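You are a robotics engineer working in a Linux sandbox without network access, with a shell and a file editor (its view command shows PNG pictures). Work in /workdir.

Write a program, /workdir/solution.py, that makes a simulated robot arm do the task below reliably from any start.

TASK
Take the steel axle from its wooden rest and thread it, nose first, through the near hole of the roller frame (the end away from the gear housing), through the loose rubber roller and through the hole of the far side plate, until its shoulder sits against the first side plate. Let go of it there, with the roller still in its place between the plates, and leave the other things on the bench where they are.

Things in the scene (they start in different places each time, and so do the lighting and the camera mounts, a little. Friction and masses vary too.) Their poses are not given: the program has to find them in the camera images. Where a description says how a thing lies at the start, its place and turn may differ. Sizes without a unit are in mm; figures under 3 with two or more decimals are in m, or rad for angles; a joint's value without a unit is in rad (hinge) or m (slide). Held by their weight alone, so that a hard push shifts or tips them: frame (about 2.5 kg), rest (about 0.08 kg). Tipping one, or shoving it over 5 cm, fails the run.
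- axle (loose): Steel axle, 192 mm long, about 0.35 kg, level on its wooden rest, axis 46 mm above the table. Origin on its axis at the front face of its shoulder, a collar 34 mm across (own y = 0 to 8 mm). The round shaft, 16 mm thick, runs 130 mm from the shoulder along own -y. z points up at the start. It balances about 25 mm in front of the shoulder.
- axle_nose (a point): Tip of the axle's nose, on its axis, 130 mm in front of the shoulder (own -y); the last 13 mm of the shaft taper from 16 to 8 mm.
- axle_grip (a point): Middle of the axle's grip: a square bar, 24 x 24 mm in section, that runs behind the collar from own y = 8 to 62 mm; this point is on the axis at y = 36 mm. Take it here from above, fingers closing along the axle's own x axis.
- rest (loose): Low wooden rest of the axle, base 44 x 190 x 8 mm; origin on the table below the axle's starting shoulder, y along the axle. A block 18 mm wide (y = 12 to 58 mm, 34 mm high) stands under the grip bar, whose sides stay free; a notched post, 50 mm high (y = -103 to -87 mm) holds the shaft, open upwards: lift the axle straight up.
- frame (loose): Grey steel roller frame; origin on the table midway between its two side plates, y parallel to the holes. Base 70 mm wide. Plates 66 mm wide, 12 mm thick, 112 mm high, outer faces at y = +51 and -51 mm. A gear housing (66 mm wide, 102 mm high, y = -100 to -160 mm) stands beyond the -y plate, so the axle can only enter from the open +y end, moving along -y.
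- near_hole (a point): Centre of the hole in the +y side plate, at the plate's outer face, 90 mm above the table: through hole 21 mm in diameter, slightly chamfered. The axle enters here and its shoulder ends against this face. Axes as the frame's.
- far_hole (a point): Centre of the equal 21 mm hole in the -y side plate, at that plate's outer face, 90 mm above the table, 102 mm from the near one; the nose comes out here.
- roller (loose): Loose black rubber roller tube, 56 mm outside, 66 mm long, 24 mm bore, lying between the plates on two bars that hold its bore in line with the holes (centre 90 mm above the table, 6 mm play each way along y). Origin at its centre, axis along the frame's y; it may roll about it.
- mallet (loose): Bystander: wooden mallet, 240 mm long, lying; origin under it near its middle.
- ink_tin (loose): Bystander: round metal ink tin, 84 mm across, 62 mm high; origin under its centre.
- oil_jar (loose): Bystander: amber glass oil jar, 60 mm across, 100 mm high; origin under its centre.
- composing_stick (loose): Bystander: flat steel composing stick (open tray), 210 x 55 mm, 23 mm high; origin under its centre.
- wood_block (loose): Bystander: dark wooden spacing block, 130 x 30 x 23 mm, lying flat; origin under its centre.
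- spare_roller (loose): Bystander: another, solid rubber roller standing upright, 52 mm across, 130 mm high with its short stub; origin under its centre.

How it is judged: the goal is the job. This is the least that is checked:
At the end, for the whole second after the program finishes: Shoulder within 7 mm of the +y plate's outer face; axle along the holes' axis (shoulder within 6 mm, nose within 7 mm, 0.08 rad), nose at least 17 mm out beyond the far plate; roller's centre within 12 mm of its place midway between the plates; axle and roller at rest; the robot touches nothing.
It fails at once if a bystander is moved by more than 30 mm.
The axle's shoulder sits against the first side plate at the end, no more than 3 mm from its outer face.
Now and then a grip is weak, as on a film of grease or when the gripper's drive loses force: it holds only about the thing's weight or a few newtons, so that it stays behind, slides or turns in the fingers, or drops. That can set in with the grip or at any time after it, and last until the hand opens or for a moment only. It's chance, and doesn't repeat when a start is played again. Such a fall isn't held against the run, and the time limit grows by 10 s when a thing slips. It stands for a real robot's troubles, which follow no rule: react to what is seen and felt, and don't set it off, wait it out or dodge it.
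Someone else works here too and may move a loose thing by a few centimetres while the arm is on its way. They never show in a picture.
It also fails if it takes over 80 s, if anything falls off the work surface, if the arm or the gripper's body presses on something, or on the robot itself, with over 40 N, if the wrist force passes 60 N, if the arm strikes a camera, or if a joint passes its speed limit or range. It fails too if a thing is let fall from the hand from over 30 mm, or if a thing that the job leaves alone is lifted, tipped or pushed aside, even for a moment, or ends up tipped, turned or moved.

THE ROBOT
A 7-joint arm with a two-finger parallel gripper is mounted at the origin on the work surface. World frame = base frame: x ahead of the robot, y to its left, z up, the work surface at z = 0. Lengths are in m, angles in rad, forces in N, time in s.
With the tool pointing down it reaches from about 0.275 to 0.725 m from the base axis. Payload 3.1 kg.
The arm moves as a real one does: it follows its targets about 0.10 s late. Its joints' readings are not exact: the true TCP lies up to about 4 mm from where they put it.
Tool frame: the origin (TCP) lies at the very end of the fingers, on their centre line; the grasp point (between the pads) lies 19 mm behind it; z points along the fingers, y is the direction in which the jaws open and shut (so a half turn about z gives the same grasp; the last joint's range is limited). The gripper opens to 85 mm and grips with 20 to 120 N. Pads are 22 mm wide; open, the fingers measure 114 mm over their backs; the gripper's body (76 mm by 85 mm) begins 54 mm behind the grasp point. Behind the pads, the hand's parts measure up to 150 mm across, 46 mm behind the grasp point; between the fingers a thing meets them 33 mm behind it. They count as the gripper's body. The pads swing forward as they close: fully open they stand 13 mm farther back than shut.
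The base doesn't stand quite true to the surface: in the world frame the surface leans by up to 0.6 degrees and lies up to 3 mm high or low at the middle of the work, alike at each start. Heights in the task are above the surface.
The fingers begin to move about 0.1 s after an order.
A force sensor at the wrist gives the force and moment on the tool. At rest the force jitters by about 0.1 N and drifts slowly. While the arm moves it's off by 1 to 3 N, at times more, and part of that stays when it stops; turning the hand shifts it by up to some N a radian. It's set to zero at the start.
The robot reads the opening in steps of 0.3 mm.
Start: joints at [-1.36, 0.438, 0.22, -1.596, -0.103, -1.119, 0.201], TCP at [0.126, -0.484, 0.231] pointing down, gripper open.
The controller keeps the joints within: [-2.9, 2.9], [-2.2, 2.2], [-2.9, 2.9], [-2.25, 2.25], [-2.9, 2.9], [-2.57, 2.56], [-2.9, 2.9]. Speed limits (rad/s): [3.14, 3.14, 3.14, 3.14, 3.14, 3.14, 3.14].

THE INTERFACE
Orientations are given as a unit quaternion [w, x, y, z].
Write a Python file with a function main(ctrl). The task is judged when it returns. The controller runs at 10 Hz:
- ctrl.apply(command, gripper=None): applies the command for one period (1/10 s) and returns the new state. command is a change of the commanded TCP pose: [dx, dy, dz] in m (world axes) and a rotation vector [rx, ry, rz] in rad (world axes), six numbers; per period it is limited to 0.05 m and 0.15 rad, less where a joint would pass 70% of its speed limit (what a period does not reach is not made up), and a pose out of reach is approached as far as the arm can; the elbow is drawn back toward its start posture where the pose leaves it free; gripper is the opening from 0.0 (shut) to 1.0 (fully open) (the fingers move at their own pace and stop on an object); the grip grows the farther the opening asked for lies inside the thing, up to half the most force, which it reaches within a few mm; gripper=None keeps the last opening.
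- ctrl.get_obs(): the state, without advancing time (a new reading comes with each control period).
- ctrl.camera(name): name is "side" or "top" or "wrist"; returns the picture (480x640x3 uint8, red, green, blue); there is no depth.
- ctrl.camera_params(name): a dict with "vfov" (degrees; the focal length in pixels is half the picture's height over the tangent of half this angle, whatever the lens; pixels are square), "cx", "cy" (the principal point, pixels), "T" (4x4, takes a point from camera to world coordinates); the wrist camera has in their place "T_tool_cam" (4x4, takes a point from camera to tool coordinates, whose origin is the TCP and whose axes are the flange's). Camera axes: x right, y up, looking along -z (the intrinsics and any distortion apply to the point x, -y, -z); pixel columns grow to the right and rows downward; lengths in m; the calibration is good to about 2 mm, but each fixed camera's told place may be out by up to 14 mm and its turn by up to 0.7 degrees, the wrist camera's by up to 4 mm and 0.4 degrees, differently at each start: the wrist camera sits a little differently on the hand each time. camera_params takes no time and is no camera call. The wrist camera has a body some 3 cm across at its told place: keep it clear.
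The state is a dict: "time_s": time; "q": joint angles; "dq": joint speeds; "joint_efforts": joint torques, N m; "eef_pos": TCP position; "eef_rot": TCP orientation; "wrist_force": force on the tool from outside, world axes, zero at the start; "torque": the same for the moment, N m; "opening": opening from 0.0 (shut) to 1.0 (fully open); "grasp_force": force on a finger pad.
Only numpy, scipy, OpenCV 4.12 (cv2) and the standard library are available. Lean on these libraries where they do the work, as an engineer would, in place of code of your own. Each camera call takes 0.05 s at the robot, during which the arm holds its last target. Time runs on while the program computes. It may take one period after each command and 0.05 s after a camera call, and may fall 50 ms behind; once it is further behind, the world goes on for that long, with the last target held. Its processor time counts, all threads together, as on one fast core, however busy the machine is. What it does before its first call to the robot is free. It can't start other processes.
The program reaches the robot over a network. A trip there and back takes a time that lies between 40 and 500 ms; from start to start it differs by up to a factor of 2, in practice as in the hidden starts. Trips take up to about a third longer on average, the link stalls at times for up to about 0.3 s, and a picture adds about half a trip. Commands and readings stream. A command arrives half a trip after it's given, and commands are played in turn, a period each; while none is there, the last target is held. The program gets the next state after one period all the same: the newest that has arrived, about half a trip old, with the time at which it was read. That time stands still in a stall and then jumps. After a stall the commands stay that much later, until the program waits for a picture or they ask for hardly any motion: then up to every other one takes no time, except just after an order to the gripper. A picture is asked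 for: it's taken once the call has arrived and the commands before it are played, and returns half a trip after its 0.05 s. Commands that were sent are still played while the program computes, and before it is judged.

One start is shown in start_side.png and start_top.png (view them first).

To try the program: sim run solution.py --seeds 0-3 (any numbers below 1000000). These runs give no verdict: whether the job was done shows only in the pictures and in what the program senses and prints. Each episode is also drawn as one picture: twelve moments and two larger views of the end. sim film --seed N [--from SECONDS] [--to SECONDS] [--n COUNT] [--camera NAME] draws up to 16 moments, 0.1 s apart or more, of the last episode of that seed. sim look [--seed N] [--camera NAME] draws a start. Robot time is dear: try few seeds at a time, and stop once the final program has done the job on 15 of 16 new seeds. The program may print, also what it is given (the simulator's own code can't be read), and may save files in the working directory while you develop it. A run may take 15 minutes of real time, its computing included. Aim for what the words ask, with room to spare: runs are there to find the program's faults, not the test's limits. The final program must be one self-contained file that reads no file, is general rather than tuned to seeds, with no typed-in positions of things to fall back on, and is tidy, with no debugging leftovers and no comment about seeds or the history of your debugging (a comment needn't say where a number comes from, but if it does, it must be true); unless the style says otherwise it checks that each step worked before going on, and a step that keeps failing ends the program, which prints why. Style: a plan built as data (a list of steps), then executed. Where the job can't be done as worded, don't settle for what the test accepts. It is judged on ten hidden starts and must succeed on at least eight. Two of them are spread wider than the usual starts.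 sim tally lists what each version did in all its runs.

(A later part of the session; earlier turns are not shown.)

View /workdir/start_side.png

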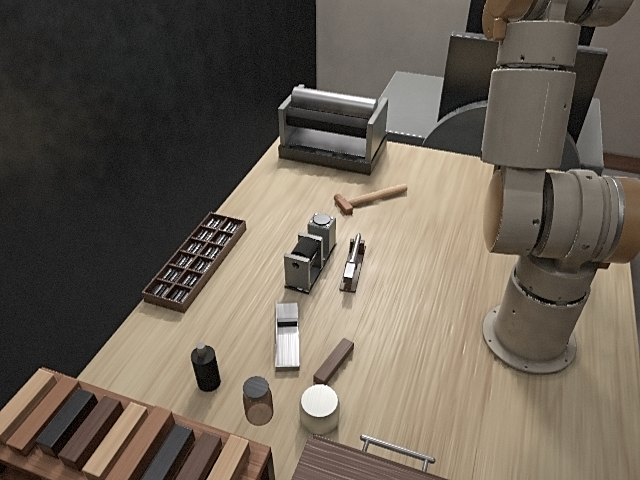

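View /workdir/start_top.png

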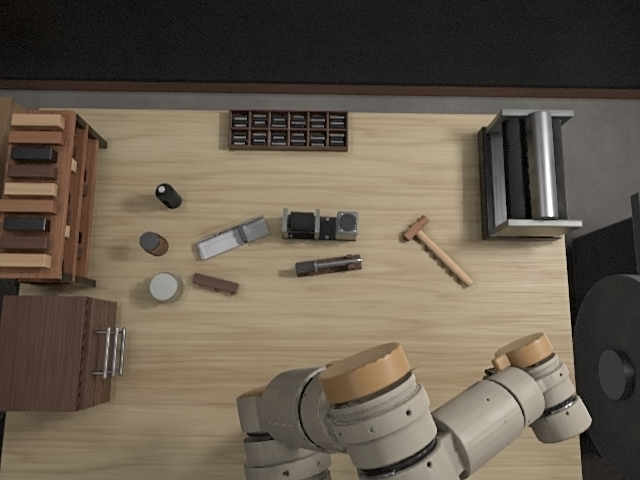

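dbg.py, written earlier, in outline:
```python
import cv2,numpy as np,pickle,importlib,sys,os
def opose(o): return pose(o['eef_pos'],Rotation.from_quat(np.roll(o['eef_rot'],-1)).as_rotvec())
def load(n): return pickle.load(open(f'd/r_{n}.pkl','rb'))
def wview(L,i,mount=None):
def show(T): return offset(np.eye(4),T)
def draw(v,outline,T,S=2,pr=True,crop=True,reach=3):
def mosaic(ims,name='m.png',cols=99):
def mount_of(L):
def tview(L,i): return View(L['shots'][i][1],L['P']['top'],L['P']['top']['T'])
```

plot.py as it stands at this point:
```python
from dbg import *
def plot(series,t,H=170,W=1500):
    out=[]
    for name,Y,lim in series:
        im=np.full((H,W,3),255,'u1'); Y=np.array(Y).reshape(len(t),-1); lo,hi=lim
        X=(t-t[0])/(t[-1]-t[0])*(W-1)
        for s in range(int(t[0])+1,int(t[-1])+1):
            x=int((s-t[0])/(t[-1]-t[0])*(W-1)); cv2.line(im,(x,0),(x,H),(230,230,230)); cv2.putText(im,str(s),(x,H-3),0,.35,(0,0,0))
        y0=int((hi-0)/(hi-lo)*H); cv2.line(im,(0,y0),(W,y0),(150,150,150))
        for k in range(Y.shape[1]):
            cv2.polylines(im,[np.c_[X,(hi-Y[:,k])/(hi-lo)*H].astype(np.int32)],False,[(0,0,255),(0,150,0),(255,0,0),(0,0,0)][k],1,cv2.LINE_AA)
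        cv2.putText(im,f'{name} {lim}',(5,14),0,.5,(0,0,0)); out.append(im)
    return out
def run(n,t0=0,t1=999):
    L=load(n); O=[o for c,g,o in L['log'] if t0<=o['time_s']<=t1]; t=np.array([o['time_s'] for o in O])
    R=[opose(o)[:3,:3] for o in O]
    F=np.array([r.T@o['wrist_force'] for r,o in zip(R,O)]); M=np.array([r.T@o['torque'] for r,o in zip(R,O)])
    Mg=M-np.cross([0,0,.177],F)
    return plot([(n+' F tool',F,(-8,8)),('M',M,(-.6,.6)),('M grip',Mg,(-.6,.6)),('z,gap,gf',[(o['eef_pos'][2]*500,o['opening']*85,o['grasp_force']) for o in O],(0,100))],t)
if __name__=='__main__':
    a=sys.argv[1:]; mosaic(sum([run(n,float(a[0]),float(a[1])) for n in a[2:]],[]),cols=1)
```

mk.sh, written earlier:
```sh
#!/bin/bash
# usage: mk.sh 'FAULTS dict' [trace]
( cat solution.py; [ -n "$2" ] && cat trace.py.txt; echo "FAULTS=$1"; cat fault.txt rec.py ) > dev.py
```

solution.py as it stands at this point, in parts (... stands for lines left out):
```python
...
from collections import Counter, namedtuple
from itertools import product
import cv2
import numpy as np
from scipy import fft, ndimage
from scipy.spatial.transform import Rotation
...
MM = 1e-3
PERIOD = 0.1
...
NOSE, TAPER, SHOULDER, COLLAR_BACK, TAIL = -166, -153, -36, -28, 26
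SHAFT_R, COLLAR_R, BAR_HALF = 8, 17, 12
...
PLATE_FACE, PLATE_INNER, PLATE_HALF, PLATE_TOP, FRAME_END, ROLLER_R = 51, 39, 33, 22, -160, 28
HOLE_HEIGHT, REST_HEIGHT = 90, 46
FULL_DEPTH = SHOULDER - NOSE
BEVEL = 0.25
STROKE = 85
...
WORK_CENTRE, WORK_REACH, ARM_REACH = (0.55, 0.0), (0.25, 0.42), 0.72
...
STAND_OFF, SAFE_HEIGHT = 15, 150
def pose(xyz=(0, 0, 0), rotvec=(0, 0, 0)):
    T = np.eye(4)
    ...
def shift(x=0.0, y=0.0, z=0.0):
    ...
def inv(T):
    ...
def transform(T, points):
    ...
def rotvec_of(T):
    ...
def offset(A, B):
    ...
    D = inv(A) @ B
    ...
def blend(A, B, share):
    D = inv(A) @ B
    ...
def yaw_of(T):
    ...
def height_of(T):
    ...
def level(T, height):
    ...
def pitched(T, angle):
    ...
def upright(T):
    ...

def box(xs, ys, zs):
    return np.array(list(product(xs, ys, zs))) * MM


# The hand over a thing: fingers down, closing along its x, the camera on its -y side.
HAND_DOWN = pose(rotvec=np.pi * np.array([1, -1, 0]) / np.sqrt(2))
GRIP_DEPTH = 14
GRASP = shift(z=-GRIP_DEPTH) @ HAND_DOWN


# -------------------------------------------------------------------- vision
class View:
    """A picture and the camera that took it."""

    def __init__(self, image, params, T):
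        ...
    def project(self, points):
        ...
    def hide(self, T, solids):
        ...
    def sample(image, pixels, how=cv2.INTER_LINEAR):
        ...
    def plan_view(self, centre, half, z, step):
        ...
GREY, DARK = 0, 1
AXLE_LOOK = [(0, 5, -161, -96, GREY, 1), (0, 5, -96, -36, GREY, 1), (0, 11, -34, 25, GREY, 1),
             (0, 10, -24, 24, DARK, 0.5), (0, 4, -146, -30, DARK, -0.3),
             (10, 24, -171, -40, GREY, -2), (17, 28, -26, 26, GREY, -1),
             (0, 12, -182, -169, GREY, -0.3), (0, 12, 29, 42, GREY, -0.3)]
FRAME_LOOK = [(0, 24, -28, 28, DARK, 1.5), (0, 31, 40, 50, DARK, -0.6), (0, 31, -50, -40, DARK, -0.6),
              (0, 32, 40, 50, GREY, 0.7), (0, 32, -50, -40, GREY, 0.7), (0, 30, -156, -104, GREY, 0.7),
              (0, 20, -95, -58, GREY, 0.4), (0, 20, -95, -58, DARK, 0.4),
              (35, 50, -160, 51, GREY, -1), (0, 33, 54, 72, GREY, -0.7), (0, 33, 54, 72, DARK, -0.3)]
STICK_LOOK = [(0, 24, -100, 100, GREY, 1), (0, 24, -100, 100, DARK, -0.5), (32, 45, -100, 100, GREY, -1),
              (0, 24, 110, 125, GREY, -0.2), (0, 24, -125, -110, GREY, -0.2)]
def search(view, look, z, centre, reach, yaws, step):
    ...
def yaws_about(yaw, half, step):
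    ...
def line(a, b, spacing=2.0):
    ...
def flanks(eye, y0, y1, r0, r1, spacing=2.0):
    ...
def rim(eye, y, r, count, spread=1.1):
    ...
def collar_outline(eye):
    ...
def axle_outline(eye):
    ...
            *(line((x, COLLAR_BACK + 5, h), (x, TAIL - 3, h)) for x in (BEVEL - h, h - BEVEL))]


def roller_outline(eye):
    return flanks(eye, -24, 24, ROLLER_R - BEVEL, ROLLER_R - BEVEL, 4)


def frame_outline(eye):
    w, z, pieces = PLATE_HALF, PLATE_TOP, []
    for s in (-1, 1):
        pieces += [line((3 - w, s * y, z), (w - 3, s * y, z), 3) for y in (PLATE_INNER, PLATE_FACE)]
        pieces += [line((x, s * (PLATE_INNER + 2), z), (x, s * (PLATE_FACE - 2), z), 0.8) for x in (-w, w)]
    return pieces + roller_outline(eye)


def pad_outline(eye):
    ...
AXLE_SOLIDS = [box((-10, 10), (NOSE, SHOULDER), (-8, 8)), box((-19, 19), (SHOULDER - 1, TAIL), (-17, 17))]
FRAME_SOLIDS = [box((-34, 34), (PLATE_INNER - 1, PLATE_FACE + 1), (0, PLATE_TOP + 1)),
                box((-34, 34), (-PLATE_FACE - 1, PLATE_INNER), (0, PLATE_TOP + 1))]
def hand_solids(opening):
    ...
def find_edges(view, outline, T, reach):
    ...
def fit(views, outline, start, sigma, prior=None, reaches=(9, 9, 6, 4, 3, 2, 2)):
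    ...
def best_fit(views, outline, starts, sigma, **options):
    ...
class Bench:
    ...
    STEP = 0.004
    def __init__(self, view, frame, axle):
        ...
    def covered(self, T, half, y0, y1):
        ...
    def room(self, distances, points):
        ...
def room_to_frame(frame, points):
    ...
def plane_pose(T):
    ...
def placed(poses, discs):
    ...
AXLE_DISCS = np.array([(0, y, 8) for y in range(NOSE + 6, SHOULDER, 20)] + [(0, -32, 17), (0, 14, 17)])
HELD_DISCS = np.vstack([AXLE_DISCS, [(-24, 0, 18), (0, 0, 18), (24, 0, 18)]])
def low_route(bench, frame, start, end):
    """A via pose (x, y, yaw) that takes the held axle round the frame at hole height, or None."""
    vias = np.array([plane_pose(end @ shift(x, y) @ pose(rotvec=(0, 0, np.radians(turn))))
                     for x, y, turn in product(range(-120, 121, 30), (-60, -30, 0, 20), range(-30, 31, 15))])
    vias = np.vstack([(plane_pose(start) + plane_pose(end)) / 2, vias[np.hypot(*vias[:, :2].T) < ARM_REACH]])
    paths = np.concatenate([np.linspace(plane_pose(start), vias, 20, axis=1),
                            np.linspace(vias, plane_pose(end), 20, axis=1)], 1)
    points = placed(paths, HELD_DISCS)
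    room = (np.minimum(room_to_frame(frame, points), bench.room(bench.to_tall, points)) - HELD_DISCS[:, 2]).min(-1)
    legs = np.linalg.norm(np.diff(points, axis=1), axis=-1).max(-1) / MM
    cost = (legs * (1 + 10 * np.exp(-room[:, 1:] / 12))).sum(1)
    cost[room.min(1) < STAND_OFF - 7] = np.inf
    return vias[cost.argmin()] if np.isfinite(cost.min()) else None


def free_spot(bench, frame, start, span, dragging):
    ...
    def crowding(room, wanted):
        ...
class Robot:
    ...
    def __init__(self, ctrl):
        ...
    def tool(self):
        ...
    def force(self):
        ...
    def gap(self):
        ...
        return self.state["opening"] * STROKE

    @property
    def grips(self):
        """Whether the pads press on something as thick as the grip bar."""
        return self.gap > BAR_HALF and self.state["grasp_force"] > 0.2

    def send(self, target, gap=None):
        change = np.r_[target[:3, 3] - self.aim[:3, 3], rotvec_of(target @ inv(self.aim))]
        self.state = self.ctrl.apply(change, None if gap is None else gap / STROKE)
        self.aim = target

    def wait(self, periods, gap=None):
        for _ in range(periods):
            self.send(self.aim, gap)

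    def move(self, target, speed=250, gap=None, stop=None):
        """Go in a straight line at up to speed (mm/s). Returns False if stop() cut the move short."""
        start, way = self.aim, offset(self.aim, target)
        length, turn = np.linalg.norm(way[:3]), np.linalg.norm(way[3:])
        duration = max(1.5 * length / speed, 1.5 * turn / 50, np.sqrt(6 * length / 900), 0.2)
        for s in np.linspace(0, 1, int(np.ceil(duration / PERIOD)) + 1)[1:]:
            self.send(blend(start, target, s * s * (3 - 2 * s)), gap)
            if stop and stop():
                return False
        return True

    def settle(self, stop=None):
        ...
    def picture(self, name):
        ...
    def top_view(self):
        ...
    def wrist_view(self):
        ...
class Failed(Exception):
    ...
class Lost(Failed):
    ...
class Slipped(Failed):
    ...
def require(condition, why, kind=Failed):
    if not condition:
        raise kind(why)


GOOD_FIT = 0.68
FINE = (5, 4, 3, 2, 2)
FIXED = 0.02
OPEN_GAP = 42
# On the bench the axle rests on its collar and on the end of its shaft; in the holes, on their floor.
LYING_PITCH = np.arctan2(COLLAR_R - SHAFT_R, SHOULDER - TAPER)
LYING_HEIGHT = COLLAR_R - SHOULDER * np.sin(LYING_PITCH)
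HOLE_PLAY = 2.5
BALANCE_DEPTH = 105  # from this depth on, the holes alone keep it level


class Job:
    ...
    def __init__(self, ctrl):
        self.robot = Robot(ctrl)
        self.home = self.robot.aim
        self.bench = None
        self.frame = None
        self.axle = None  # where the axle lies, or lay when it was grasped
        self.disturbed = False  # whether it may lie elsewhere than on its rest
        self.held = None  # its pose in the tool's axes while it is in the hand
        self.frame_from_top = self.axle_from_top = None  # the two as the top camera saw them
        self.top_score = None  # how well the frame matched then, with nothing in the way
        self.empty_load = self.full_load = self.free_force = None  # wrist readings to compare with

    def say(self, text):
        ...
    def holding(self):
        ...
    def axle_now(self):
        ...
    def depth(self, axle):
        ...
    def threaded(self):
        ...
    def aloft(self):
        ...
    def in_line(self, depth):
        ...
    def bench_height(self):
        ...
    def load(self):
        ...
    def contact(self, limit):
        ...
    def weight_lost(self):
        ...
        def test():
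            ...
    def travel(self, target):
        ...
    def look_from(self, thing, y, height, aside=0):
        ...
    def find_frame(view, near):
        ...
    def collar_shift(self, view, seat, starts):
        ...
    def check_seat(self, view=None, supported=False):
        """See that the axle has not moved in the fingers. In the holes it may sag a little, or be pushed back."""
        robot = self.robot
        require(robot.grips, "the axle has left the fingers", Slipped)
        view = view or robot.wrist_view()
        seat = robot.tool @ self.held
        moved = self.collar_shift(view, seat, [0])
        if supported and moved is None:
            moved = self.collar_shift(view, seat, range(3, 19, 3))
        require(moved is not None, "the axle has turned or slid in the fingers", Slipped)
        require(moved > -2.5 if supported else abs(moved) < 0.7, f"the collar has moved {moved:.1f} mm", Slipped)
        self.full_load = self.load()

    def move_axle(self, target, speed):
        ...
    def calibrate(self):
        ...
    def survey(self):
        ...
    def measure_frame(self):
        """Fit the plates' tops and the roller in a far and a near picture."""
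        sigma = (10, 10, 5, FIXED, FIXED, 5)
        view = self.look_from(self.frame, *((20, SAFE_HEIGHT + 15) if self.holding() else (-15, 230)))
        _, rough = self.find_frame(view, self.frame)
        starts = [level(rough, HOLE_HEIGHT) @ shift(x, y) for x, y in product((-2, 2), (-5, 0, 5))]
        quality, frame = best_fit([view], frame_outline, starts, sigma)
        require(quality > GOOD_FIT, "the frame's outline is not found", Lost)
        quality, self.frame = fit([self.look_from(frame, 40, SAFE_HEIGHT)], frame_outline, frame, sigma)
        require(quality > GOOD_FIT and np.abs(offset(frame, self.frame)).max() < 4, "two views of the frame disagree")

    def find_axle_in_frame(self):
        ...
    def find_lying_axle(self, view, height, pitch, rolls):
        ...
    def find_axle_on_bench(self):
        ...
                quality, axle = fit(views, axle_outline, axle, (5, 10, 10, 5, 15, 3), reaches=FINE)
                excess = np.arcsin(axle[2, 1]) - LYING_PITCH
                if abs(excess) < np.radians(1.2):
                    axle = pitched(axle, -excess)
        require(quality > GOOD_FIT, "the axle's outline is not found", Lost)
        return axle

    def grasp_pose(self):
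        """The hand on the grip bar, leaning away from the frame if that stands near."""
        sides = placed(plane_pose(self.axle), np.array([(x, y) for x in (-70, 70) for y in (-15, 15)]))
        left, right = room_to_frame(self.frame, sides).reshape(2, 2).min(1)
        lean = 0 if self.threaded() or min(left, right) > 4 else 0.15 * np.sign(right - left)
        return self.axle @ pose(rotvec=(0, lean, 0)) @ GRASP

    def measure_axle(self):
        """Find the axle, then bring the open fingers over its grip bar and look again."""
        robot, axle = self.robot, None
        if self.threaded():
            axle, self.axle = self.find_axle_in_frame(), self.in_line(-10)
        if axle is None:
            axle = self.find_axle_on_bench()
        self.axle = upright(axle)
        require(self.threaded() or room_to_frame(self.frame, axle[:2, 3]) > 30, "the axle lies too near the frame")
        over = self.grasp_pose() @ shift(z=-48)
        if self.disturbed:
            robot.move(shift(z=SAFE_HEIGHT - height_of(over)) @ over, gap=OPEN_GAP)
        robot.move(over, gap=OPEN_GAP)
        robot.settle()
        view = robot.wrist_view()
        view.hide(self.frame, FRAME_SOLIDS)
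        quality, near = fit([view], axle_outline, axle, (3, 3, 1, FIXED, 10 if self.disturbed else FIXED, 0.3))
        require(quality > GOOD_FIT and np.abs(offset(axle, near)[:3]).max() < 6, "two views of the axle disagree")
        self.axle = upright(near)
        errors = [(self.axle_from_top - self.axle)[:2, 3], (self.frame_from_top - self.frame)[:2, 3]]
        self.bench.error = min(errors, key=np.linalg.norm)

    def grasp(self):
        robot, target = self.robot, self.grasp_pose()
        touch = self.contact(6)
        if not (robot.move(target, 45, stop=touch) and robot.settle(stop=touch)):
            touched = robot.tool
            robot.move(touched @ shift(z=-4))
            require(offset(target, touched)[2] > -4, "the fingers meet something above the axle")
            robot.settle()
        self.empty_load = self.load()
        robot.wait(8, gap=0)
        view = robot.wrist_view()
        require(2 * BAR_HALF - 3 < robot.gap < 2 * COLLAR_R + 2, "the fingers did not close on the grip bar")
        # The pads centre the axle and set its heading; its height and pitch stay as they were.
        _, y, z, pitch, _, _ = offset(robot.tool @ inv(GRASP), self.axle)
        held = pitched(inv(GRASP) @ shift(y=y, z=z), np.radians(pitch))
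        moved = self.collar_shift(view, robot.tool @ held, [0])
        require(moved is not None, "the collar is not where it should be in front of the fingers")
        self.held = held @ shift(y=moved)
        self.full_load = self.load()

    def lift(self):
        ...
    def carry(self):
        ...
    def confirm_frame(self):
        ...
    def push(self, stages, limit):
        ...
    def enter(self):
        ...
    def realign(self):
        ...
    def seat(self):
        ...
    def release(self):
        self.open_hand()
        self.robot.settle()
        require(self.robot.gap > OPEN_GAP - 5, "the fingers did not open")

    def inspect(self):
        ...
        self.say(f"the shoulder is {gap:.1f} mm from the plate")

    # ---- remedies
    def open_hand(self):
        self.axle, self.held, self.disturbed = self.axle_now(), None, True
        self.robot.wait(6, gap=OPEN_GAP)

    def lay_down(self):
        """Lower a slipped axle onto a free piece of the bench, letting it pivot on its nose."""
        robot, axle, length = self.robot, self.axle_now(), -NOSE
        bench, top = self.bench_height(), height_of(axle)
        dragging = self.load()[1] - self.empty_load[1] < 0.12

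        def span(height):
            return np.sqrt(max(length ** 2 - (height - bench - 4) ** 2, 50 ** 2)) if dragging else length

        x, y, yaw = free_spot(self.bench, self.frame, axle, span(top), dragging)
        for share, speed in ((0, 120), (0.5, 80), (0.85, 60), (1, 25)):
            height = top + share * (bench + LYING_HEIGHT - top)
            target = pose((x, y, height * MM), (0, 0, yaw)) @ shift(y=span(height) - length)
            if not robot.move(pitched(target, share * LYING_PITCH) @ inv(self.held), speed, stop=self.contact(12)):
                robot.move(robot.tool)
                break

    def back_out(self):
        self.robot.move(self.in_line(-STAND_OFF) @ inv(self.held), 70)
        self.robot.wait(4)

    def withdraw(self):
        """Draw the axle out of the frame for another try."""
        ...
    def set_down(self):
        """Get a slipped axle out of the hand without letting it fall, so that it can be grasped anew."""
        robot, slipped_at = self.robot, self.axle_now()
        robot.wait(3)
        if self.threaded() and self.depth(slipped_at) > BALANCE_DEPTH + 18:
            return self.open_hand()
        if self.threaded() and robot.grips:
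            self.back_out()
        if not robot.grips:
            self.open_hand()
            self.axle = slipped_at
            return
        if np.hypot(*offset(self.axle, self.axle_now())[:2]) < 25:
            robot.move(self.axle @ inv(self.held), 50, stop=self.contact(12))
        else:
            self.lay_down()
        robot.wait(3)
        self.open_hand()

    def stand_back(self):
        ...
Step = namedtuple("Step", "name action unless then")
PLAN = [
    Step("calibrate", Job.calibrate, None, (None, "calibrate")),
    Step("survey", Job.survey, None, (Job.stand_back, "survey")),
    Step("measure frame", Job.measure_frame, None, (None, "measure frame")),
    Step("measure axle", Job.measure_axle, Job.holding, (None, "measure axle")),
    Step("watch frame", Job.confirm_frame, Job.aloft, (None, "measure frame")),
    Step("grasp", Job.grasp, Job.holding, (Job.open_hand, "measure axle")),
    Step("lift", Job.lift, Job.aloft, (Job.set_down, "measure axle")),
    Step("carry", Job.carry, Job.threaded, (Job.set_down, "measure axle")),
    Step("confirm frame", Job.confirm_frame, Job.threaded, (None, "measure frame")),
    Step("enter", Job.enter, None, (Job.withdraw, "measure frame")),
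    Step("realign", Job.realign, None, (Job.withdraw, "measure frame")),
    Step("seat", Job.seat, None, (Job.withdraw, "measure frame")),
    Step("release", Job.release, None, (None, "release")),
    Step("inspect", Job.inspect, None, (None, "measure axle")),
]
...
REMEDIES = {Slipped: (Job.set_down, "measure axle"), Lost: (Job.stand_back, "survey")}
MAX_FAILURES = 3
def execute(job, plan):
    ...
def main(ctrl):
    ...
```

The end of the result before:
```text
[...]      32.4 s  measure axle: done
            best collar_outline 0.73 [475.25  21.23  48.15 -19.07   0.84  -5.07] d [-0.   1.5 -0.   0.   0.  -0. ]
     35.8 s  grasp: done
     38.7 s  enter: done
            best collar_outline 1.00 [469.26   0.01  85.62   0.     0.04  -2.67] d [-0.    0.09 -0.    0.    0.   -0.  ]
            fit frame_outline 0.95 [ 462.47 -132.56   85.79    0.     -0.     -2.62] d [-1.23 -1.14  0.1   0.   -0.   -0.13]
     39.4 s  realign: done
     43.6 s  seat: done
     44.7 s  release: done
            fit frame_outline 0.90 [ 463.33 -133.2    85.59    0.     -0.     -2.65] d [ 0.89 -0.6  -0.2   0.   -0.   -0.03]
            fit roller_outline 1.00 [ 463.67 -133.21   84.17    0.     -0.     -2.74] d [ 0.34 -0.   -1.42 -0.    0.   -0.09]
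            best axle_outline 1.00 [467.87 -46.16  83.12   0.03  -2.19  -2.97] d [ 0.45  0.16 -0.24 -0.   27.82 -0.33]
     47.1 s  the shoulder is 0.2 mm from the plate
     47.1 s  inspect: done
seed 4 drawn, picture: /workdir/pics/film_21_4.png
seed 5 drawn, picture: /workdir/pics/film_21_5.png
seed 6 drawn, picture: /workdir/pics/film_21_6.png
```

```bash
cd /workdir; python3 - <<'E'
from dbg import *
L=load('ee6f4')
for c,g,o in L['log']:
    t=o['time_s']
    if np.linalg.norm(o['wrist_force'])>9 or 27.3<t<29.9: print('%.1f'%t,g,o['wrist_force'],'%.1f %.1f %.1f'%(o['eef_pos'][2]*1e3,o['opening']*85,o['grasp_force']))
for n in ('f4aba','1f075','31e9d'):
    L=load(n); print(n,[(round(s[2]['time_s']),round(s[2]['opening']*85,1),round(s[2]['grasp_force'])) for s in L['shots'] if s[2]['opening']<.45])
P=L['P']; out=[]
for i in [1,2,3,4,5,6]+list(range(8,32)):
    im=cv2.imread(f'pics/look_{i}.png'); v=View(im[...,::-1],P['top'],P['top']['T'])
    sf,F=search(v,FRAME_LOOK,.112,(.55,0),(.25,.42),yaws_about(0,180,5),.005); F=shift(x=9)@Job.find_frame(v,F)[1]
    sa,A=search(v,AXLE_LOOK,.046,(.55,0),(.25,.42),yaws_about(0,180,5),.004)
    p=placed(plane_pose(A),np.array([(x,y) for x in (-50,50) for y in (-15,15)])); out.append(round(room_to_frame(F,p).min()+50))
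print(sorted(out))
E
```

```text
27.3 None [0.57 0.3  0.58] 1.3 42.0 0.0
27.4 None [0.07 0.19 0.19] 0.2 42.0 0.0
27.5 None [0.18 0.16 0.22] -0.6 42.0 0.0
27.6 None [ 0.16 -0.03  0.51] -0.6 42.0 0.0
27.7 0.0 [-0.08  0.13  0.15] -0.6 42.0 0.0
27.8 0.0 [-0.14 -0.    0.3 ] -0.6 42.0 0.0
27.9 0.0 [-0.15 -0.1   0.28] -0.6 42.0 0.0
28.0 0.0 [-0.01 -0.27  1.82] -0.6 28.8 7.1
28.1 0.0 [0.66 0.11 3.81] -0.4 26.5 58.6
28.2 0.0 [ 0.78 -0.82  3.5 ] -0.4 26.5 58.5
28.3 0.0 [ 0.93 -1.12  5.07] -0.6 26.5 58.5
28.4 0.0 [ 0.19 -1.27  5.04] -0.6 26.5 58.6
28.9 None [-0.54 -1.82  3.87] -0.6 26.5 58.6
29.0 None [-0.71 -1.66  3.76] -0.6 26.5 58.6
29.1 None [-0.29 -1.94  3.85] -0.6 26.5 58.6
29.2 None [ 1.73 -1.86  3.1 ] -0.5 26.5 58.5
29.3 None [-0.97  0.2  -3.28] 2.6 26.5 58.9
29.4 None [-0.19 -0.45 -2.43] 8.2 26.5 59.0
29.5 None [ 0.31  0.05 -2.82] 11.0 26.5 59.0
29.6 None [-0.33  0.08 -3.44] 11.0 26.5 59.0
45.0 None [-6.43  7.45 36.06] 3.2 22.7 71.1
45.1 None [-6.74  9.9  43.09] 2.3 22.7 72.5
45.2 0.49411764705882355 [-6.6   8.41 39.94] 2.3 22.7 72.1
45.3 0.49411764705882355 [-6.34  8.31 39.19] 2.4 22.7 72.0
45.4 0.49411764705882355 [-5.58  5.66 28.45] 2.3 23.4 40.9
f4aba [(14, 24.2, 61), (15, 24.2, 59), (19, 24.2, 59), (19, 24.2, 59), (22, 24.0, 4), (25, 24.0, 3)]
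1f075 [(14, 22.9, 60), (15, 22.9, 59), (20, 22.9, 59), (20, 22.9, 59), (21, 23.7, 4), (39, 22.9, 61), (40, 22.9, 60), (45, 22.9, 60), (46, 22.9, 60), (51, 22.9, 60)]
31e9d [(14, 22.9, 59), (16, 22.9, 59), (19, 22.9, 59), (20, 22.9, 59), (36, 24.0, 19), (39, 22.9, 64)]
[59, 66, 69, 70, 71, 73, 76, 80, 83, 94, 94, 111, 117, 117, 120, 120, 121, 122, 122, 134, 139, 143, 145, 153, 153, 169, 179, 182, 260, 304]
```

```bash
cd /workdir; cat > hook2.txt <<'E'

def _w(self):
    r=self.robot; F=self.frame
    for y,gap,z in ((45,42,32),(45,34,32),(45,24,32),(45,42,38),(45,42,10),(-130,42,32)):
        def at(x,h=z): return level(F,self.bench_height()+h)@shift(x,y)@HAND_DOWN
        if y==45 and gap==42 and z==32: r.move(at(-125,150),gap=gap)
        r.move(at(-112),200,gap=gap); r.settle(); f0=r.force; x=-112; X=[]
        while x<-75:
            x+=.6; r.send(at(x)); f=np.linalg.norm((r.force-f0)[:2]); X.append(offset(F,r.tool)[0])
            if f>1.6: break
        print(y,gap,z,'half width %.1f'%(-X[-2]-33),round(f,1)); r.move(at(-112),100)
PLAN=PLAN[:3]+[Step('w',_w,None,None)]
E
cat solution.py hook2.txt > dev.py; sim run dev.py --seeds 0
```

```text
seed 0: ran (38.43 s, 0.34 s of it while the program computed)
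  peaks (forces smoothed over 0.04 s; joint_speed as a share of its limit): {'wrist_N': 6.51, 'joint_speed': 0.38}
  printed:
      0.2 s  calibrate: done
      0.6 s  survey: done
      5.7 s  measure frame: done
    45 42 32 half width 62.9 2.5
    45 34 32 half width 60.3 2.6
    45 24 32 half width 57.8 2.6
    45 42 38 half width 56.7 1.9
    45 42 10 half width 62.7 3.5
    -130 42 32 half width 62.4 2.2
     36.9 s  w: done
seed 0 drawn, picture: /workdir/pics/film_22_0.png
1 run
```

```bash
cd /workdir; python3 - <<'E'
s=open('solution.py').read()
def rep(a,b,n=1):
    global s
    assert s.count(a)>=1,a
    s=s.replace(a,b)
def between(a,b,new):
    global s
    i=s.index(a); j=s.index(b,i); s=s[:i]+new+s[j:]
rep("GRIP_DEPTH = 14\n","GRIP_DEPTH = 10  # how far the fingertips reach below the axle's axis\n")
rep("OPEN_GAP = 42\n","""NARROW_GAP, OPEN_GAP = 36, 42  # jaw openings for the bar on its rest, and for one that may have rolled
HAND_HALF = 60  # half the hand's width, when on the bar, at the height of the plates' tops
MAX_ROLL = 0.3  # leaning farther, a fingertip would touch the bench
""")
rep('''    def move(self, target''','''    def set_jaws(self, gap):
        """Order an opening (mm) and wait until the fingers stand still."""
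        start, readings = self.gap, {}
        for count in range(15):
            self.wait(1, gap)
            readings[self.state["time_s"]] = self.gap
            last = list(readings.values())[-3:]
            if len(last) == 3 and np.ptp(last) < 0.5 and (abs(last[0] - start) > 0.5 or count >= 9):
                return

    def move(self, target''')
rep('''        self.disturbed = False''','''        self.roll = 0.0  # how far its grip bar is turned from flat
        self.disturbed = False''')
between("    def grasp_pose(","    def measure_axle(",'''    def hand_roll(self, wanted):
        """The nearest lean about the axle that keeps the hand off the bench and off the frame."""
        sides = placed(plane_pose(self.axle), np.array(list(product((-HAND_HALF, HAND_HALF), (-15, 0, 15)))))
        blocked = (room_to_frame(self.frame, sides).reshape(2, 3).min(1) <= 0) & (not self.threaded())
        return np.clip(wanted, 0.12 if blocked[0] else -MAX_ROLL, -0.12 if blocked[1] else MAX_ROLL)

    def on_bar(self, roll):
        return self.axle @ pose(rotvec=(0, roll, 0)) @ GRASP

    def note_axle(self, axle):
        self.axle = upright(axle)
        roll = (offset(self.axle, axle)[4] + 45) % 90 - 45
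        self.roll = np.radians(roll) if abs(roll) > 6 else 0.0

''')
rep('''        self.axle = upright(axle)
        require(self.threaded() or''','''        self.note_axle(axle)
        require(self.threaded() or''')
rep('''        over = self.grasp_pose() @ shift(z=-48)
''','''        over = self.on_bar(self.hand_roll(self.roll)) @ shift(z=-44)
''')
rep('''        robot.move(over, gap=OPEN_GAP)
''','''        robot.move(over, gap=OPEN_GAP if self.disturbed else NARROW_GAP)
''')
rep("        self.axle = upright(near)\n","        self.note_axle(near)\n")
between("    def grasp(","        require(2 * BAR_HALF",'''    def skew(self):
        """The angle between the pads and the bar's sides, from the width at which they hold it."""
        width = self.robot.gap + self.robot.state["grasp_force"] / 60  # the pads give about 1 mm at full grip
        return np.arcsin(np.clip(width / (2 * BAR_HALF) / np.sqrt(2), 0, 1)) - np.pi / 4

    def square_up(self, roll):
        """Pads that catch the bar by its edges let it creep: turn hand and bar until they lie flat."""
        robot, way, before = self.robot, np.copysign(1, self.roll - roll), np.inf
        for _ in range(3):
            skew = self.skew()
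            if skew < 0.04:
                return
            way, before = -way if skew > before else way, skew
            bar = roll + way * skew
            flat = self.hand_roll(bar)
            if flat != bar:
                robot.move(self.on_bar(self.hand_roll(roll + flat - bar)))
                robot.wait(2)
            robot.wait(3, gap=OPEN_GAP)
            robot.move(self.on_bar(flat))
            robot.wait(2)
            robot.set_jaws(0)
            roll = flat

    def grasp(self):
        robot, roll = self.robot, self.hand_roll(self.roll)
        target, touch = self.on_bar(roll), self.contact(6)
        if not (robot.move(target, 45, stop=touch) and robot.settle(stop=touch)):
            touched = robot.tool
            robot.move(touched @ shift(z=-4))
            require(offset(target, touched)[2] > -3, "the fingers meet something above the axle")
            robot.settle()
        self.empty_load = self.load()
        robot.set_jaws(0)
        if self.disturbed:
            self.square_up(roll)
        view = robot.wrist_view()
''')
rep('''        self.robot.wait(6, gap=OPEN_GAP)
''','''        self.robot.set_jaws(OPEN_GAP)
''')
rep('''        self.open_hand()
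        self.robot.settle()
''','''        self.open_hand()
''')
between("    def lay_down(","    def back_out(",'''    def lower_onto(self, place):
        """Bring the axle down the last bit with a loose grip, which gives if the bar has slid down in it."""
        robot = self.robot
        if robot.state["grasp_force"] > 25:
            robot.wait(3, gap=robot.gap + 0.5)
        if not robot.move(shift(z=3) @ place @ inv(self.held), 25, stop=self.contact(6)):
            robot.move(robot.tool)
        robot.wait(2)

    def lower_towards(self, waypoints):
        """Follow axle poses down to a place; stop short if the axle lands on something earlier."""
        *above, place = waypoints
        for target in above:
            if not self.robot.move(target @ inv(self.held), 100, stop=self.contact(12)):
                self.robot.move(self.robot.tool)
                return
        self.lower_onto(place)

    def way_to_bench(self):
        """Axle poses that lay a slipped axle on a free piece of the bench, letting it pivot on its nose."""
        axle, length, bench = self.axle_now(), -NOSE, self.bench_height()
        dragging = self.load()[1] - self.empty_load[1] < 0.12
        top, bottom = height_of(axle), bench + LYING_HEIGHT

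        def span(height):
            return np.sqrt(max(length ** 2 - (height - bench - 4) ** 2, 50 ** 2)) if dragging else length

        x, y, yaw = free_spot(self.bench, self.frame, axle, span(top), dragging)
        return [pitched(pose((x, y, height * MM), (0, 0, yaw)) @ shift(y=span(height) - length), pitch)
                for height, pitch in ((top, 0), (bottom + 18, LYING_PITCH), (bottom, LYING_PITCH))]

''')
between("        if np.hypot(*offset(self.axle, self.axle_now())[:2]) < 25:","        self.open_hand()\n\n    def stand_back",'''        x, y, z = offset(self.axle, self.axle_now())[:3]
        back = [shift(z=min(z, 18)) @ self.axle, self.axle]
        self.lower_towards(back if np.hypot(x, y) < 25 else self.way_to_bench())
''')
open('solution.py','w').write(s)
E
./mk.sh "{'f4aba':('lift',10,'weak',23.8),'1f075':('lift',14,'drop'),'31e9d':('confirm frame',46,'weak',23.8),'ee6f4':('lift',8,'drop')}" 1; cat > rf.sh <<'E'
#!/bin/bash
for s in "$@"; do sim run dev.py --seeds $s | cut -c1-140 | awk '/FAULT sets/{p=1} /^seed/{p=0;print} /peaks|Traceback|Error|File/{print} p' | grep -v -e "search 11" -e roller_out -e frame_out; done
E
chmod +x rf.sh; ./rf.sh 0 4-6
```

```text
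seed 0: ran (46.5 s, 1.47 s of it while the program computed)
  peaks (forces smoothed over 0.04 s; joint_speed as a share of its limit): {'wrist_N': 8.92, 'joint_speed': 0.38}
     15.5 s  FAULT sets in
     16.3 s  carry: the axle has left the fingers
            search 9 0.76 [537.1   12.89  43.99   0.     0.    -7.7 ]
            best axle_outline 0.71 [531.35   5.38  42.81   3.14  34.9   -4.49] d [-4.69  1.79  1.82  0.79 35.03  2.97]
            search 9 0.89 [537.1   17.89  17.75   0.     0.    -7.7 ]
            best axle_outline 0.94 [534.02  14.88  11.89   5.92  23.54  -4.92] d [-2.64  6.39 -2.59 -0.   23.96  1.74]
            best axle_outline 0.74 [533.49  15.84  12.04   5.98  26.79  -4.61] d [-0.61  2.57  8.86 15.88  3.22  0.59]
            fit axle_outline 0.74 [533.5   15.5   11.77   6.07  26.74  -4.57] d [ 0.15 -0.36 -0.2   0.08 -0.05  0.06]
            fit axle_outline 0.95 [531.2   15.36  13.45   5.3   19.57  -5.08] d [-2.8  -0.24  0.49  0.   -7.21 -0.28]
     25.1 s  measure axle: done
     25.4 s  watch frame: done
            best collar_outline 0.90 [531.37  15.39  13.4    5.18  16.92  -5.18] d [ 0.    0.04  0.   -0.   -0.    0.  ]
     28.5 s  grasp: done
            best collar_outline 0.93 [530.63  15.35  25.1    5.13  17.02  -5.11] d [ 0.   -0.52  0.   -0.   -0.    0.  ]
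     30.4 s  lift: done
            best collar_outline 0.97 [550.45   4.3   84.71  -0.04  -0.02 -10.76] d [ 0.   -0.58  0.   -0.    0.    0.  ]
     32.0 s  carry: done
     32.3 s  confirm frame: done
     37.3 s  enter: done
            best collar_outline 0.97 [531.56 -92.23  84.87   0.01   0.02 -10.69] d [ 0.   -0.54  0.   -0.   -0.    0.  ]
     37.9 s  realign: done
     41.9 s  seat: done
     42.6 s  release: done
            best axle_outline 0.95 [ 523.45 -136.75   82.54   -0.31   -3.38  -10.56] d [-0.17  0.25  0.08  0.01 26.61  0.04]
     44.9 s  the shoulder is 0.2 mm from the plate
     44.9 s  inspect: done
seed 0 drawn, picture: /workdir/pics/film_23_0.png
seed 4: ran (67.13 s, 1.66 s of it while the program computed)
  peaks (forces smoothed over 0.04 s; joint_speed as a share of its limit): {'wrist_N': 8.79, 'joint_speed': 0.42}
     28.1 s  FAULT sets in
              gf 3.4 gap 23.70 g 23.90
            best collar_outline 0.13 [531.61 205.36  85.19   0.06   0.05  -8.95] d [ 0.    0.61  0.   -0.    0.    0.  ]
     29.5 s  carry: the axle has turned or slid in the fingers
              gf 3.4 gap 23.70 g 23.90
            search 9 0.82 [344.11 129.61  44.6    0.     0.    65.92]
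            best axle_outline 0.82 [345.07 127.91  27.56  -3.03   4.65  67.23] d [ -1.16   8.43 -14.04  -0.01   5.23   1.36]
            search 9 0.89 [339.11 132.11  18.36   0.     0.    65.92]
            best axle_outline 0.94 [340.3  131.3   13.69   3.79   2.7   66.  ] d [-0.26  8.46 -1.55 -0.    0.2   0.11]
            best axle_outline 0.95 [339.82 131.19  12.33   2.6    2.91  65.96] d [-0.29  2.3   7.54 15.17  0.78  0.03]
            fit axle_outline 0.93 [339.83 131.24  12.2    2.6    2.77  65.93] d [ 0.06  0.   -0.13 -0.07 -0.11 -0.03]
            fit axle_outline 0.93 [339.45 130.75  13.07   4.07   2.27  65.9 ] d [-0.62  0.22  0.84  0.   -1.15  0.04]
     43.3 s  measure axle: done
     43.6 s  watch frame: done
            best collar_outline 0.97 [340.04 130.95  13.03   3.94   2.47  65.91] d [ 0.   -0.46  0.   -0.   -0.    0.  ]
     46.5 s  grasp: done
            best collar_outline 0.93 [339.97 130.88  25.12   3.95   2.52  65.91] d [ 0.   -0.11  0.   -0.   -0.    0.  ]
     48.4 s  lift: done
            best collar_outline 0.97 [494.81 195.83  85.64  -0.    -0.02  -9.08] d [ 0.   -0.43  0.   -0.   -0.    0.  ]
     53.1 s  carry: done
     53.3 s  confirm frame: done
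     58.2 s  enter: done
            best collar_outline 0.93 [479.21  98.48  85.58   0.02  -0.02  -9.03] d [ 0.   -0.42  0.   -0.    0.    0.  ]
     58.8 s  realign: done
     62.6 s  seat: done
     63.3 s  release: done
            best axle_outline 0.95 [471.99  52.04  83.1   -1.44 -17.18  -9.24] d [ 0.38  0.13 -0.08 -0.18 12.78 -0.32]
     65.6 s  the shoulder is 0.1 mm from the plate
     65.6 s  inspect: done
seed 5: ran (48.96 s, 1.69 s of it while the program computed)
  peaks (forces smoothed over 0.04 s; joint_speed as a share of its limit): {'wrist_N': 8.84, 'joint_speed': 0.36}
     16.7 s  FAULT sets in
     17.4 s  carry: the axle has left the fingers
            search 9 0.66 [539.66 161.    45.39   0.     0.    -9.87]
            best axle_outline 0.78 [539.75 162.85  27.42  -0.27  -3.18  -9.73] d [ -0.23  11.84 -14.98   0.    -3.19   0.14]
            search 9 0.77 [539.66 166.    19.15   0.     0.    -9.87]
            best axle_outline 0.95 [539.22 166.86  13.75   4.73   2.19  -9.31] d [-0.58 10.58 -2.46  0.12  2.61  0.46]
            best axle_outline 0.96 [538.79 166.05  15.41   3.3    4.27  -8.96] d [-0.37  0.46 10.24 14.4   1.92  0.5 ]
            fit axle_outline 0.95 [538.78 166.06  15.38   3.35   4.37  -8.96] d [-0.01  0.01 -0.03  0.03  0.11  0.  ]
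            fit axle_outline 0.92 [538.17 165.12  15.93   3.43   5.5   -9.13] d [-0.51 -1.    0.57  0.    1.13 -0.2 ]
     26.2 s  measure axle: done
     26.6 s  watch frame: done
            best collar_outline 0.83 [537.94 164.78  15.91   2.96  -0.25  -9.17] d [-0.   -0.37 -0.    0.   -0.   -0.  ]
     29.6 s  grasp: done
            best collar_outline 0.87 [537.74 165.93  27.79   3.03  -0.22  -9.17] d [-0.   -0.24 -0.    0.   -0.   -0.  ]
     31.6 s  lift: done
            best collar_outline 0.83 [643.37 230.47  85.75   0.03   0.03  -4.77] d [-0.   -0.26 -0.    0.   -0.   -0.  ]
     34.0 s  carry: done
     34.3 s  confirm frame: done
            best collar_outline 0.90 [640.56 193.37  86.6   -0.02  -0.01  -4.84] d [-0.   0.1 -0.   0.  -0.  -0. ]
     39.6 s  enter: done
            best collar_outline 0.83 [635.11 131.06  86.5   -0.01   0.02  -4.84] d [-0.    0.01 -0.    0.   -0.   -0.  ]
     40.3 s  realign: done
     44.4 s  seat: done
     45.1 s  release: done
            best axle_outline 0.94 [631.81  85.58  83.62   0.18   4.28  -5.05] d [ 0.63  0.28 -0.42 -0.08 34.29 -0.3 ]
     47.3 s  the shoulder is 0.3 mm from the plate
     47.3 s  inspect: done
seed 6: ran (34.03 s, 0.8 s of it while the program computed)
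  peaks (forces smoothed over 0.04 s; joint_speed as a share of its limit): {'wrist_N': 7.7, 'joint_speed': 0.38}
     24.0 s  FAULT sets in
     24.3 s  enter: done
              gf 3.9 gap 23.70 g 23.90
            best collar_outline 0.93 [469.38   0.65  85.57   0.01   0.02  -2.54] d [ 0.   -0.51  0.    0.   -0.    0.  ]
     25.1 s  realign: done
              gf 3.9 gap 23.70 g 23.90
     29.2 s  seat: done
     30.0 s  release: done
            best axle_outline 1.00 [466.93 -46.4   83.03  -0.08  -3.45  -2.52] d [ 0.22  0.33 -0.11 -0.   26.55  0.01]
     32.3 s  the shoulder is 0.3 mm from the plate
     32.3 s  inspect: done
seed 4 drawn, picture: /workdir/pics/film_26_4.png
seed 5 drawn, picture: /workdir/pics/film_26_5.png
seed 6 drawn, picture: /workdir/pics/film_26_6.png
```

```bash
cd /workdir; python3 plot.py 9 32 f4aba; cp m.png m2.png; python3 -c "
from dbg import *
L=load('f4aba'); shots(L)
print([(round(s[2]['time_s']),round(s[2]['opening']*85,1),round(s[2]['grasp_force'])) for s in L['shots'] if s[2]['opening']<.45])
mosaic([L['shots'][i][1][...,::-1] for i in (5,7,8,9,10,12)],cols=3)"
```

View /workdir/m.png

View /workdir/m2.png

```text
[(0, 'wrist', 0.2), (1, 'top', 0.5), (2, 'wrist', 4.8), (3, 'wrist', 6.8), (4, 'wrist', 9.1), (5, 'wrist', 10.9), (6, 'top', 11.2), (7, 'wrist', 14.1), (8, 'wrist', 15.2), (9, 'wrist', 19.7), (10, 'wrist', 22.3), (11, 'top', 22.6), (12, 'wrist', 25.5), (13, 'wrist', 26.6), (14, 'wrist', 29.5), (15, 'wrist', 38.2), (16, 'wrist', 40.5), (17, 'wrist', 43.3), (18, 'top', 43.6), (19, 'wrist', 46.5), (20, 'wrist', 47.6), (21, 'wrist', 53.1), (22, 'top', 53.3), (23, 'wrist', 58.8), (24, 'wrist', 65.6)]
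[(11, 35.9, 0), (11, 35.9, 0), (14, 23.7, 7), (15, 23.7, 7), (25, 22.9, 60), (27, 22.9, 59), (30, 23.7, 3), (46, 22.9, 61), (48, 22.9, 60), (53, 22.9, 60), (53, 22.9, 60), (59, 22.9, 60)]
```

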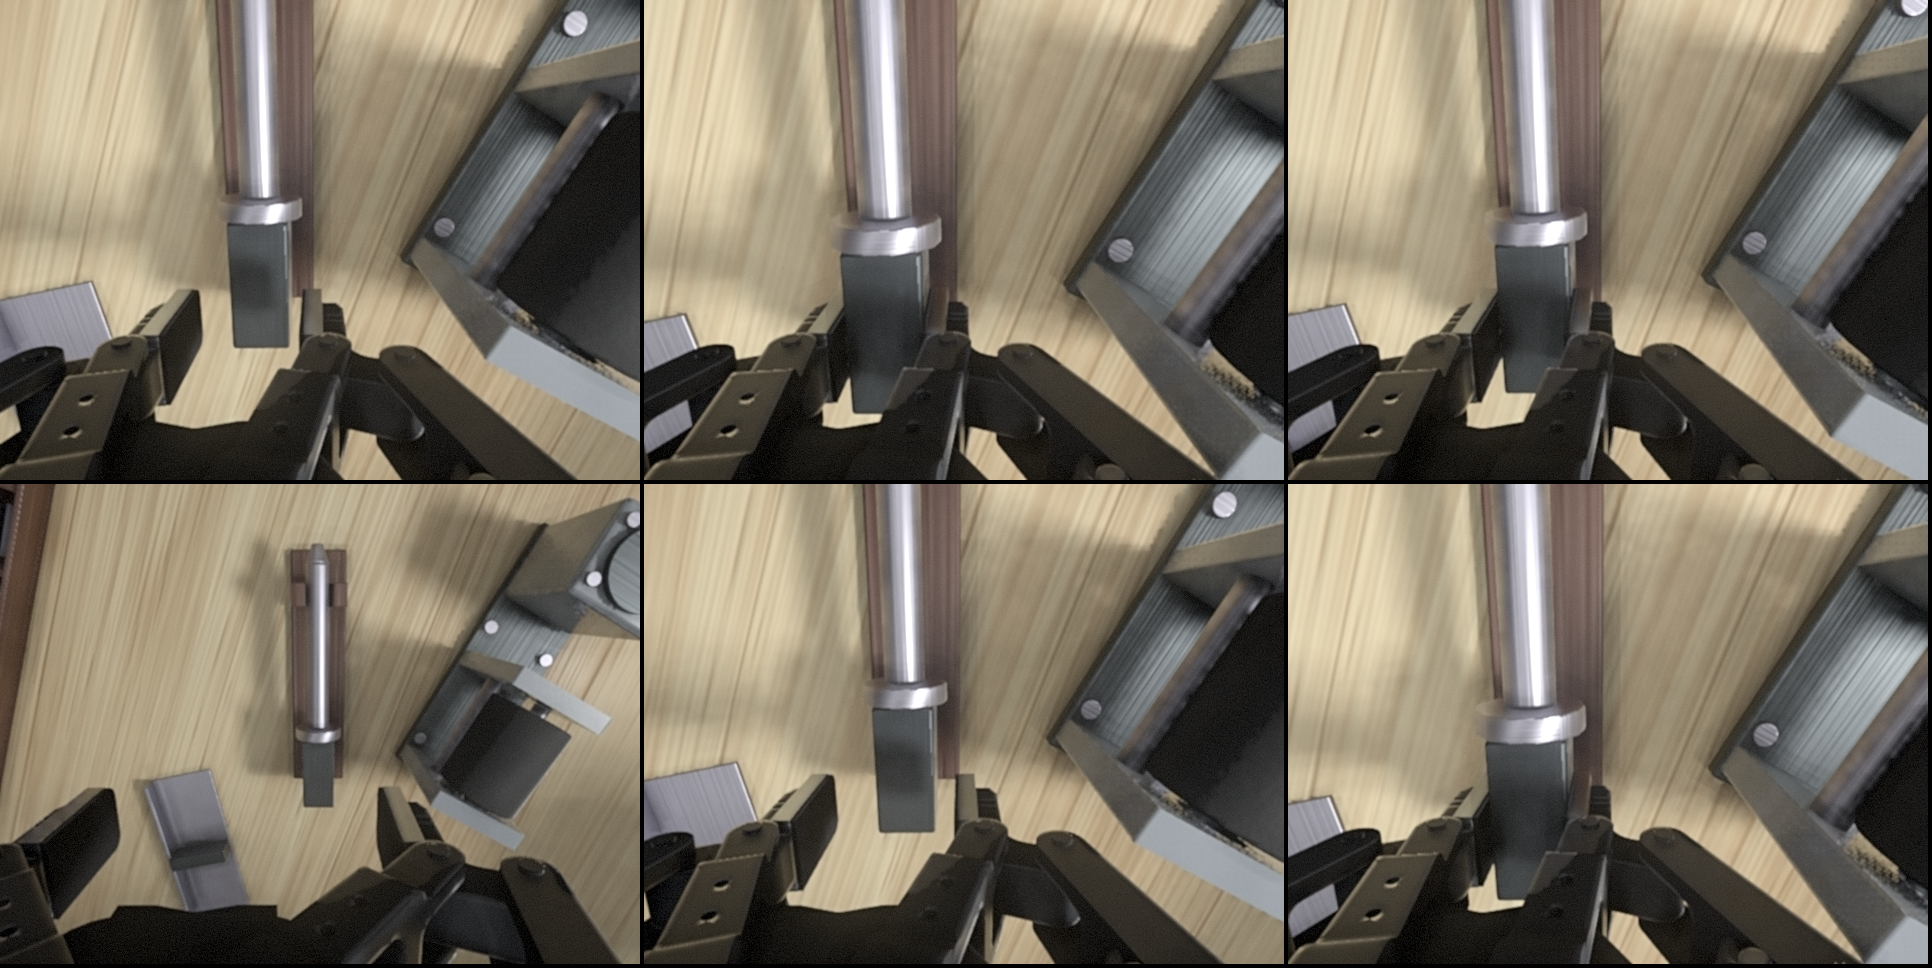

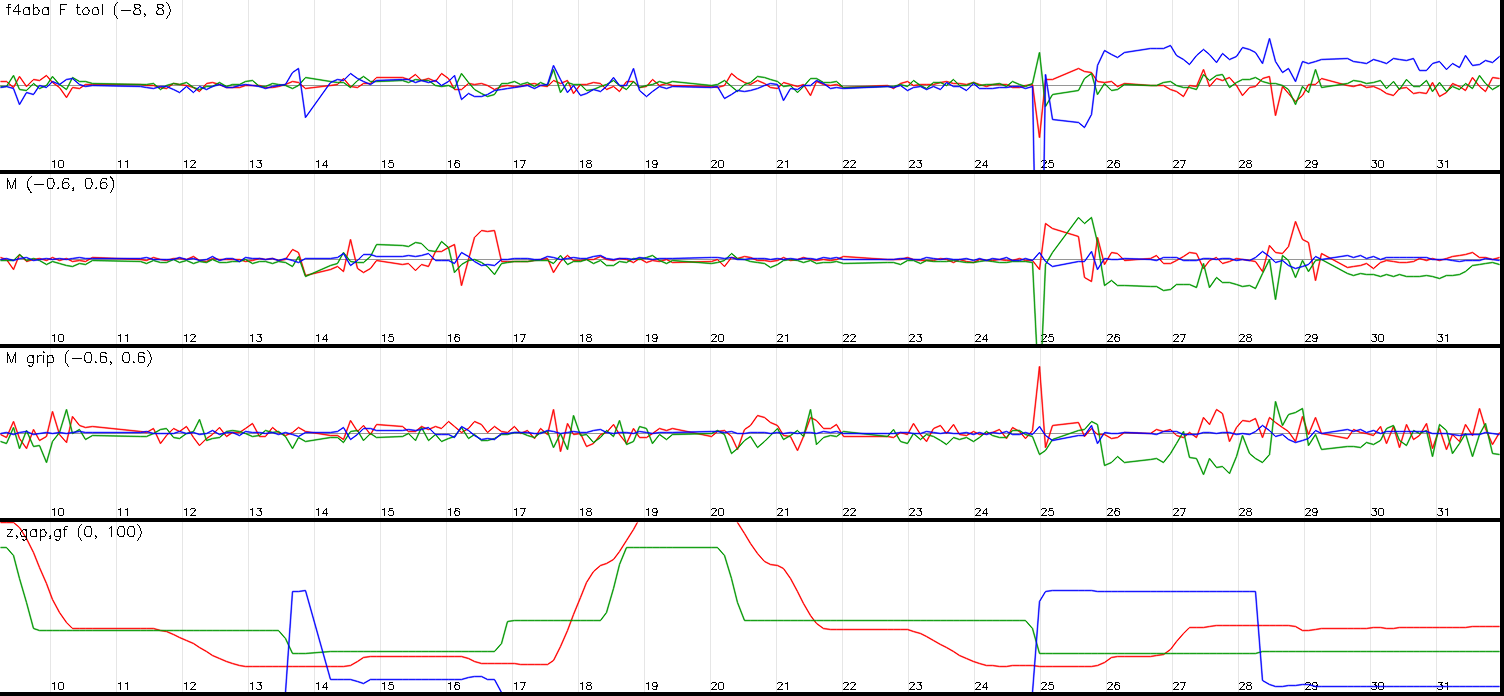

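```bash
cd /workdir; python3 - <<'E'
s=open('solution.py').read()
def rep(a,b,n=1):
    global s
    assert s.count(a)>=1,a
    s=s.replace(a,b)
rep('''    def send(self''','''    @property
    def grips_firmly(self):
        return self.grips and self.state["grasp_force"] > 25

    def send(self''')
rep('if robot.state["grasp_force"] > 25:','if robot.grips_firmly:')
rep('''        # The pads centre''','''        require(robot.grips_firmly, "the grip is weak")
        # The pads centre''')
rep('''        view = view or robot.wrist_view()
''','''        require(supported or robot.grips_firmly, "the grip has gone weak", Slipped)
        view = view or robot.wrist_view()
''')
rep('''    cost = (legs * (1 + 10 * np.exp(-room[:, 1:] / 12))).sum(1)
''','''    over_things = (bench.room(bench.to_any, points) < HELD_DISCS[:, 2] + 10).mean(-1)
    cost = (legs * (1 + 10 * np.exp(-room / 12) + 6 * over_things)[:, 1:]).sum(1)
''')
rep('round the frame at hole height, or None."""','round the frame at hole height, or None.\n\n    Short ways are preferred, wide of tall things and over bare bench, in case the axle drops."""')
open('solution.py','w').write(s)
E
./mk.sh "{}" 1; sim run dev.py --seeds 8-15 > log1.txt; cat > summ.py <<'E'
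import sys,re
for blk in re.split(r'\n(?=seed \d+: )',open(sys.argv[1]).read()):
    L=blk.split('\n'); print(L[0],re.search(r"'wrist_N': [\d.]+",blk).group(0),L[3].strip() if 'pkl' in L[3] else '', L[1] if 'peaks' not in L[1] else '')
    q=lambda n:' '.join(re.findall(n+r' (\d\.\d\d)',blk))
    if 'best' in blk:
        print('    frame',q('frame_outline'),'| axle',q('axle_outline'),'| collar',q('collar_outline'),'| top',q('search 11'))
        print('    shift',' '.join(re.findall(r'collar_outline.*d \[ *\S+ +(\S+)',blk)))
    for l in L[1:]:
        if (re.search(r'^ +[\d.]+ s ',l) and not l.endswith('done')) or 'Error' in l or 'File' in l: print(l)
E
python3 summ.py log1.txt
```

```text
seed 8: ran (37.69 s, 0.74 s of it while the program computed) 'wrist_N': 9.82 d/r_582c7.pkl 
    frame 0.95 0.95 1.00 0.98 | axle 0.97 1.00 0.98 | collar 1.00 1.00 0.97 0.97 | top 0.85 0.87 0.92 0.24 0.87
    shift -0.39 -0.06 0.02 0.01
     36.1 s  the shoulder is 0.3 mm from the plate
seed 9: ran (35.58 s, 0.85 s of it while the program computed) 'wrist_N': 8.65 d/r_875da.pkl 
    frame 0.99 0.95 0.90 0.95 | axle 0.90 0.93 0.93 | collar 0.97 1.00 0.90 0.97 | top 0.77 0.78 0.82 0.24 0.78
    shift 0.16 -0.09 -0.21 -0.18
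     34.0 s  the shoulder is 0.2 mm from the plate
seed 10: ran (35.79 s, 0.83 s of it while the program computed) 'wrist_N': 9.86 d/r_f4921.pkl 
    frame 0.97 0.98 0.90 0.94 | axle 0.95 0.96 0.88 | collar 0.93 0.97 0.93 0.90 | top 0.76 0.79 0.90 0.32 0.78
    shift -0.51 -0.09 -0.24 -0.12
     34.2 s  the shoulder is 0.3 mm from the plate
seed 11: ran (33.52 s, 0.62 s of it while the program computed) 'wrist_N': 6.86 d/r_09bee.pkl 
    frame 0.94 1.00 1.00 1.00 | axle 0.97 0.99 0.97 | collar 0.93 0.93 0.90 0.87 | top 0.80 0.86 0.92 0.80 0.86
    shift -0.88 -0.08 -0.06 -0.08
     31.9 s  the shoulder is 0.6 mm from the plate
seed 12: ran (32.41 s, 0.67 s of it while the program computed) 'wrist_N': 7.82 d/r_5bc30.pkl 
    frame 0.81 0.96 1.00 0.95 | axle 0.97 0.96 0.96 | collar 0.97 0.97 1.00 1.00 | top 0.79 0.81 0.90 0.81 0.80
    shift -0.42 -0.09 -0.19 -0.17
     30.8 s  the shoulder is 0.2 mm from the plate
seed 13: ran (37.31 s, 0.62 s of it while the program computed) 'wrist_N': 8.45 d/r_9ddff.pkl 
    frame 0.99 0.99 0.92 0.97 | axle 0.94 0.98 0.96 | collar 1.00 0.97 0.93 0.97 | top 0.72 0.76 0.85 0.74 0.74
    shift -0.32 -0.12 -0.21 -0.19
     35.7 s  the shoulder is 0.0 mm from the plate
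seed 14: ran (35.1 s, 0.56 s of it while the program computed) 'wrist_N': 8.52 d/r_5cfc9.pkl 
    frame 0.93 0.99 1.00 1.00 | axle 0.96 0.98 0.93 | collar 1.00 1.00 1.00 0.97 | top 0.72 0.76 0.78 0.77 0.74
    shift -0.78 -0.1 -0.22 -0.21
     33.5 s  the shoulder is 0.2 mm from the plate
seed 15: ran (35.91 s, 0.66 s of it while the program computed) 'wrist_N': 8.19 d/r_53459.pkl 
    frame 0.94 0.97 0.97 0.99 | axle 0.94 0.95 0.99 | collar 0.97 0.97 0.97 0.93 | top 0.74 0.77 0.84 0.27 0.76
    shift -0.89 -0.08 -0.12 -0.13
     34.3 s  the shoulder is 0.3 mm from the plate
```

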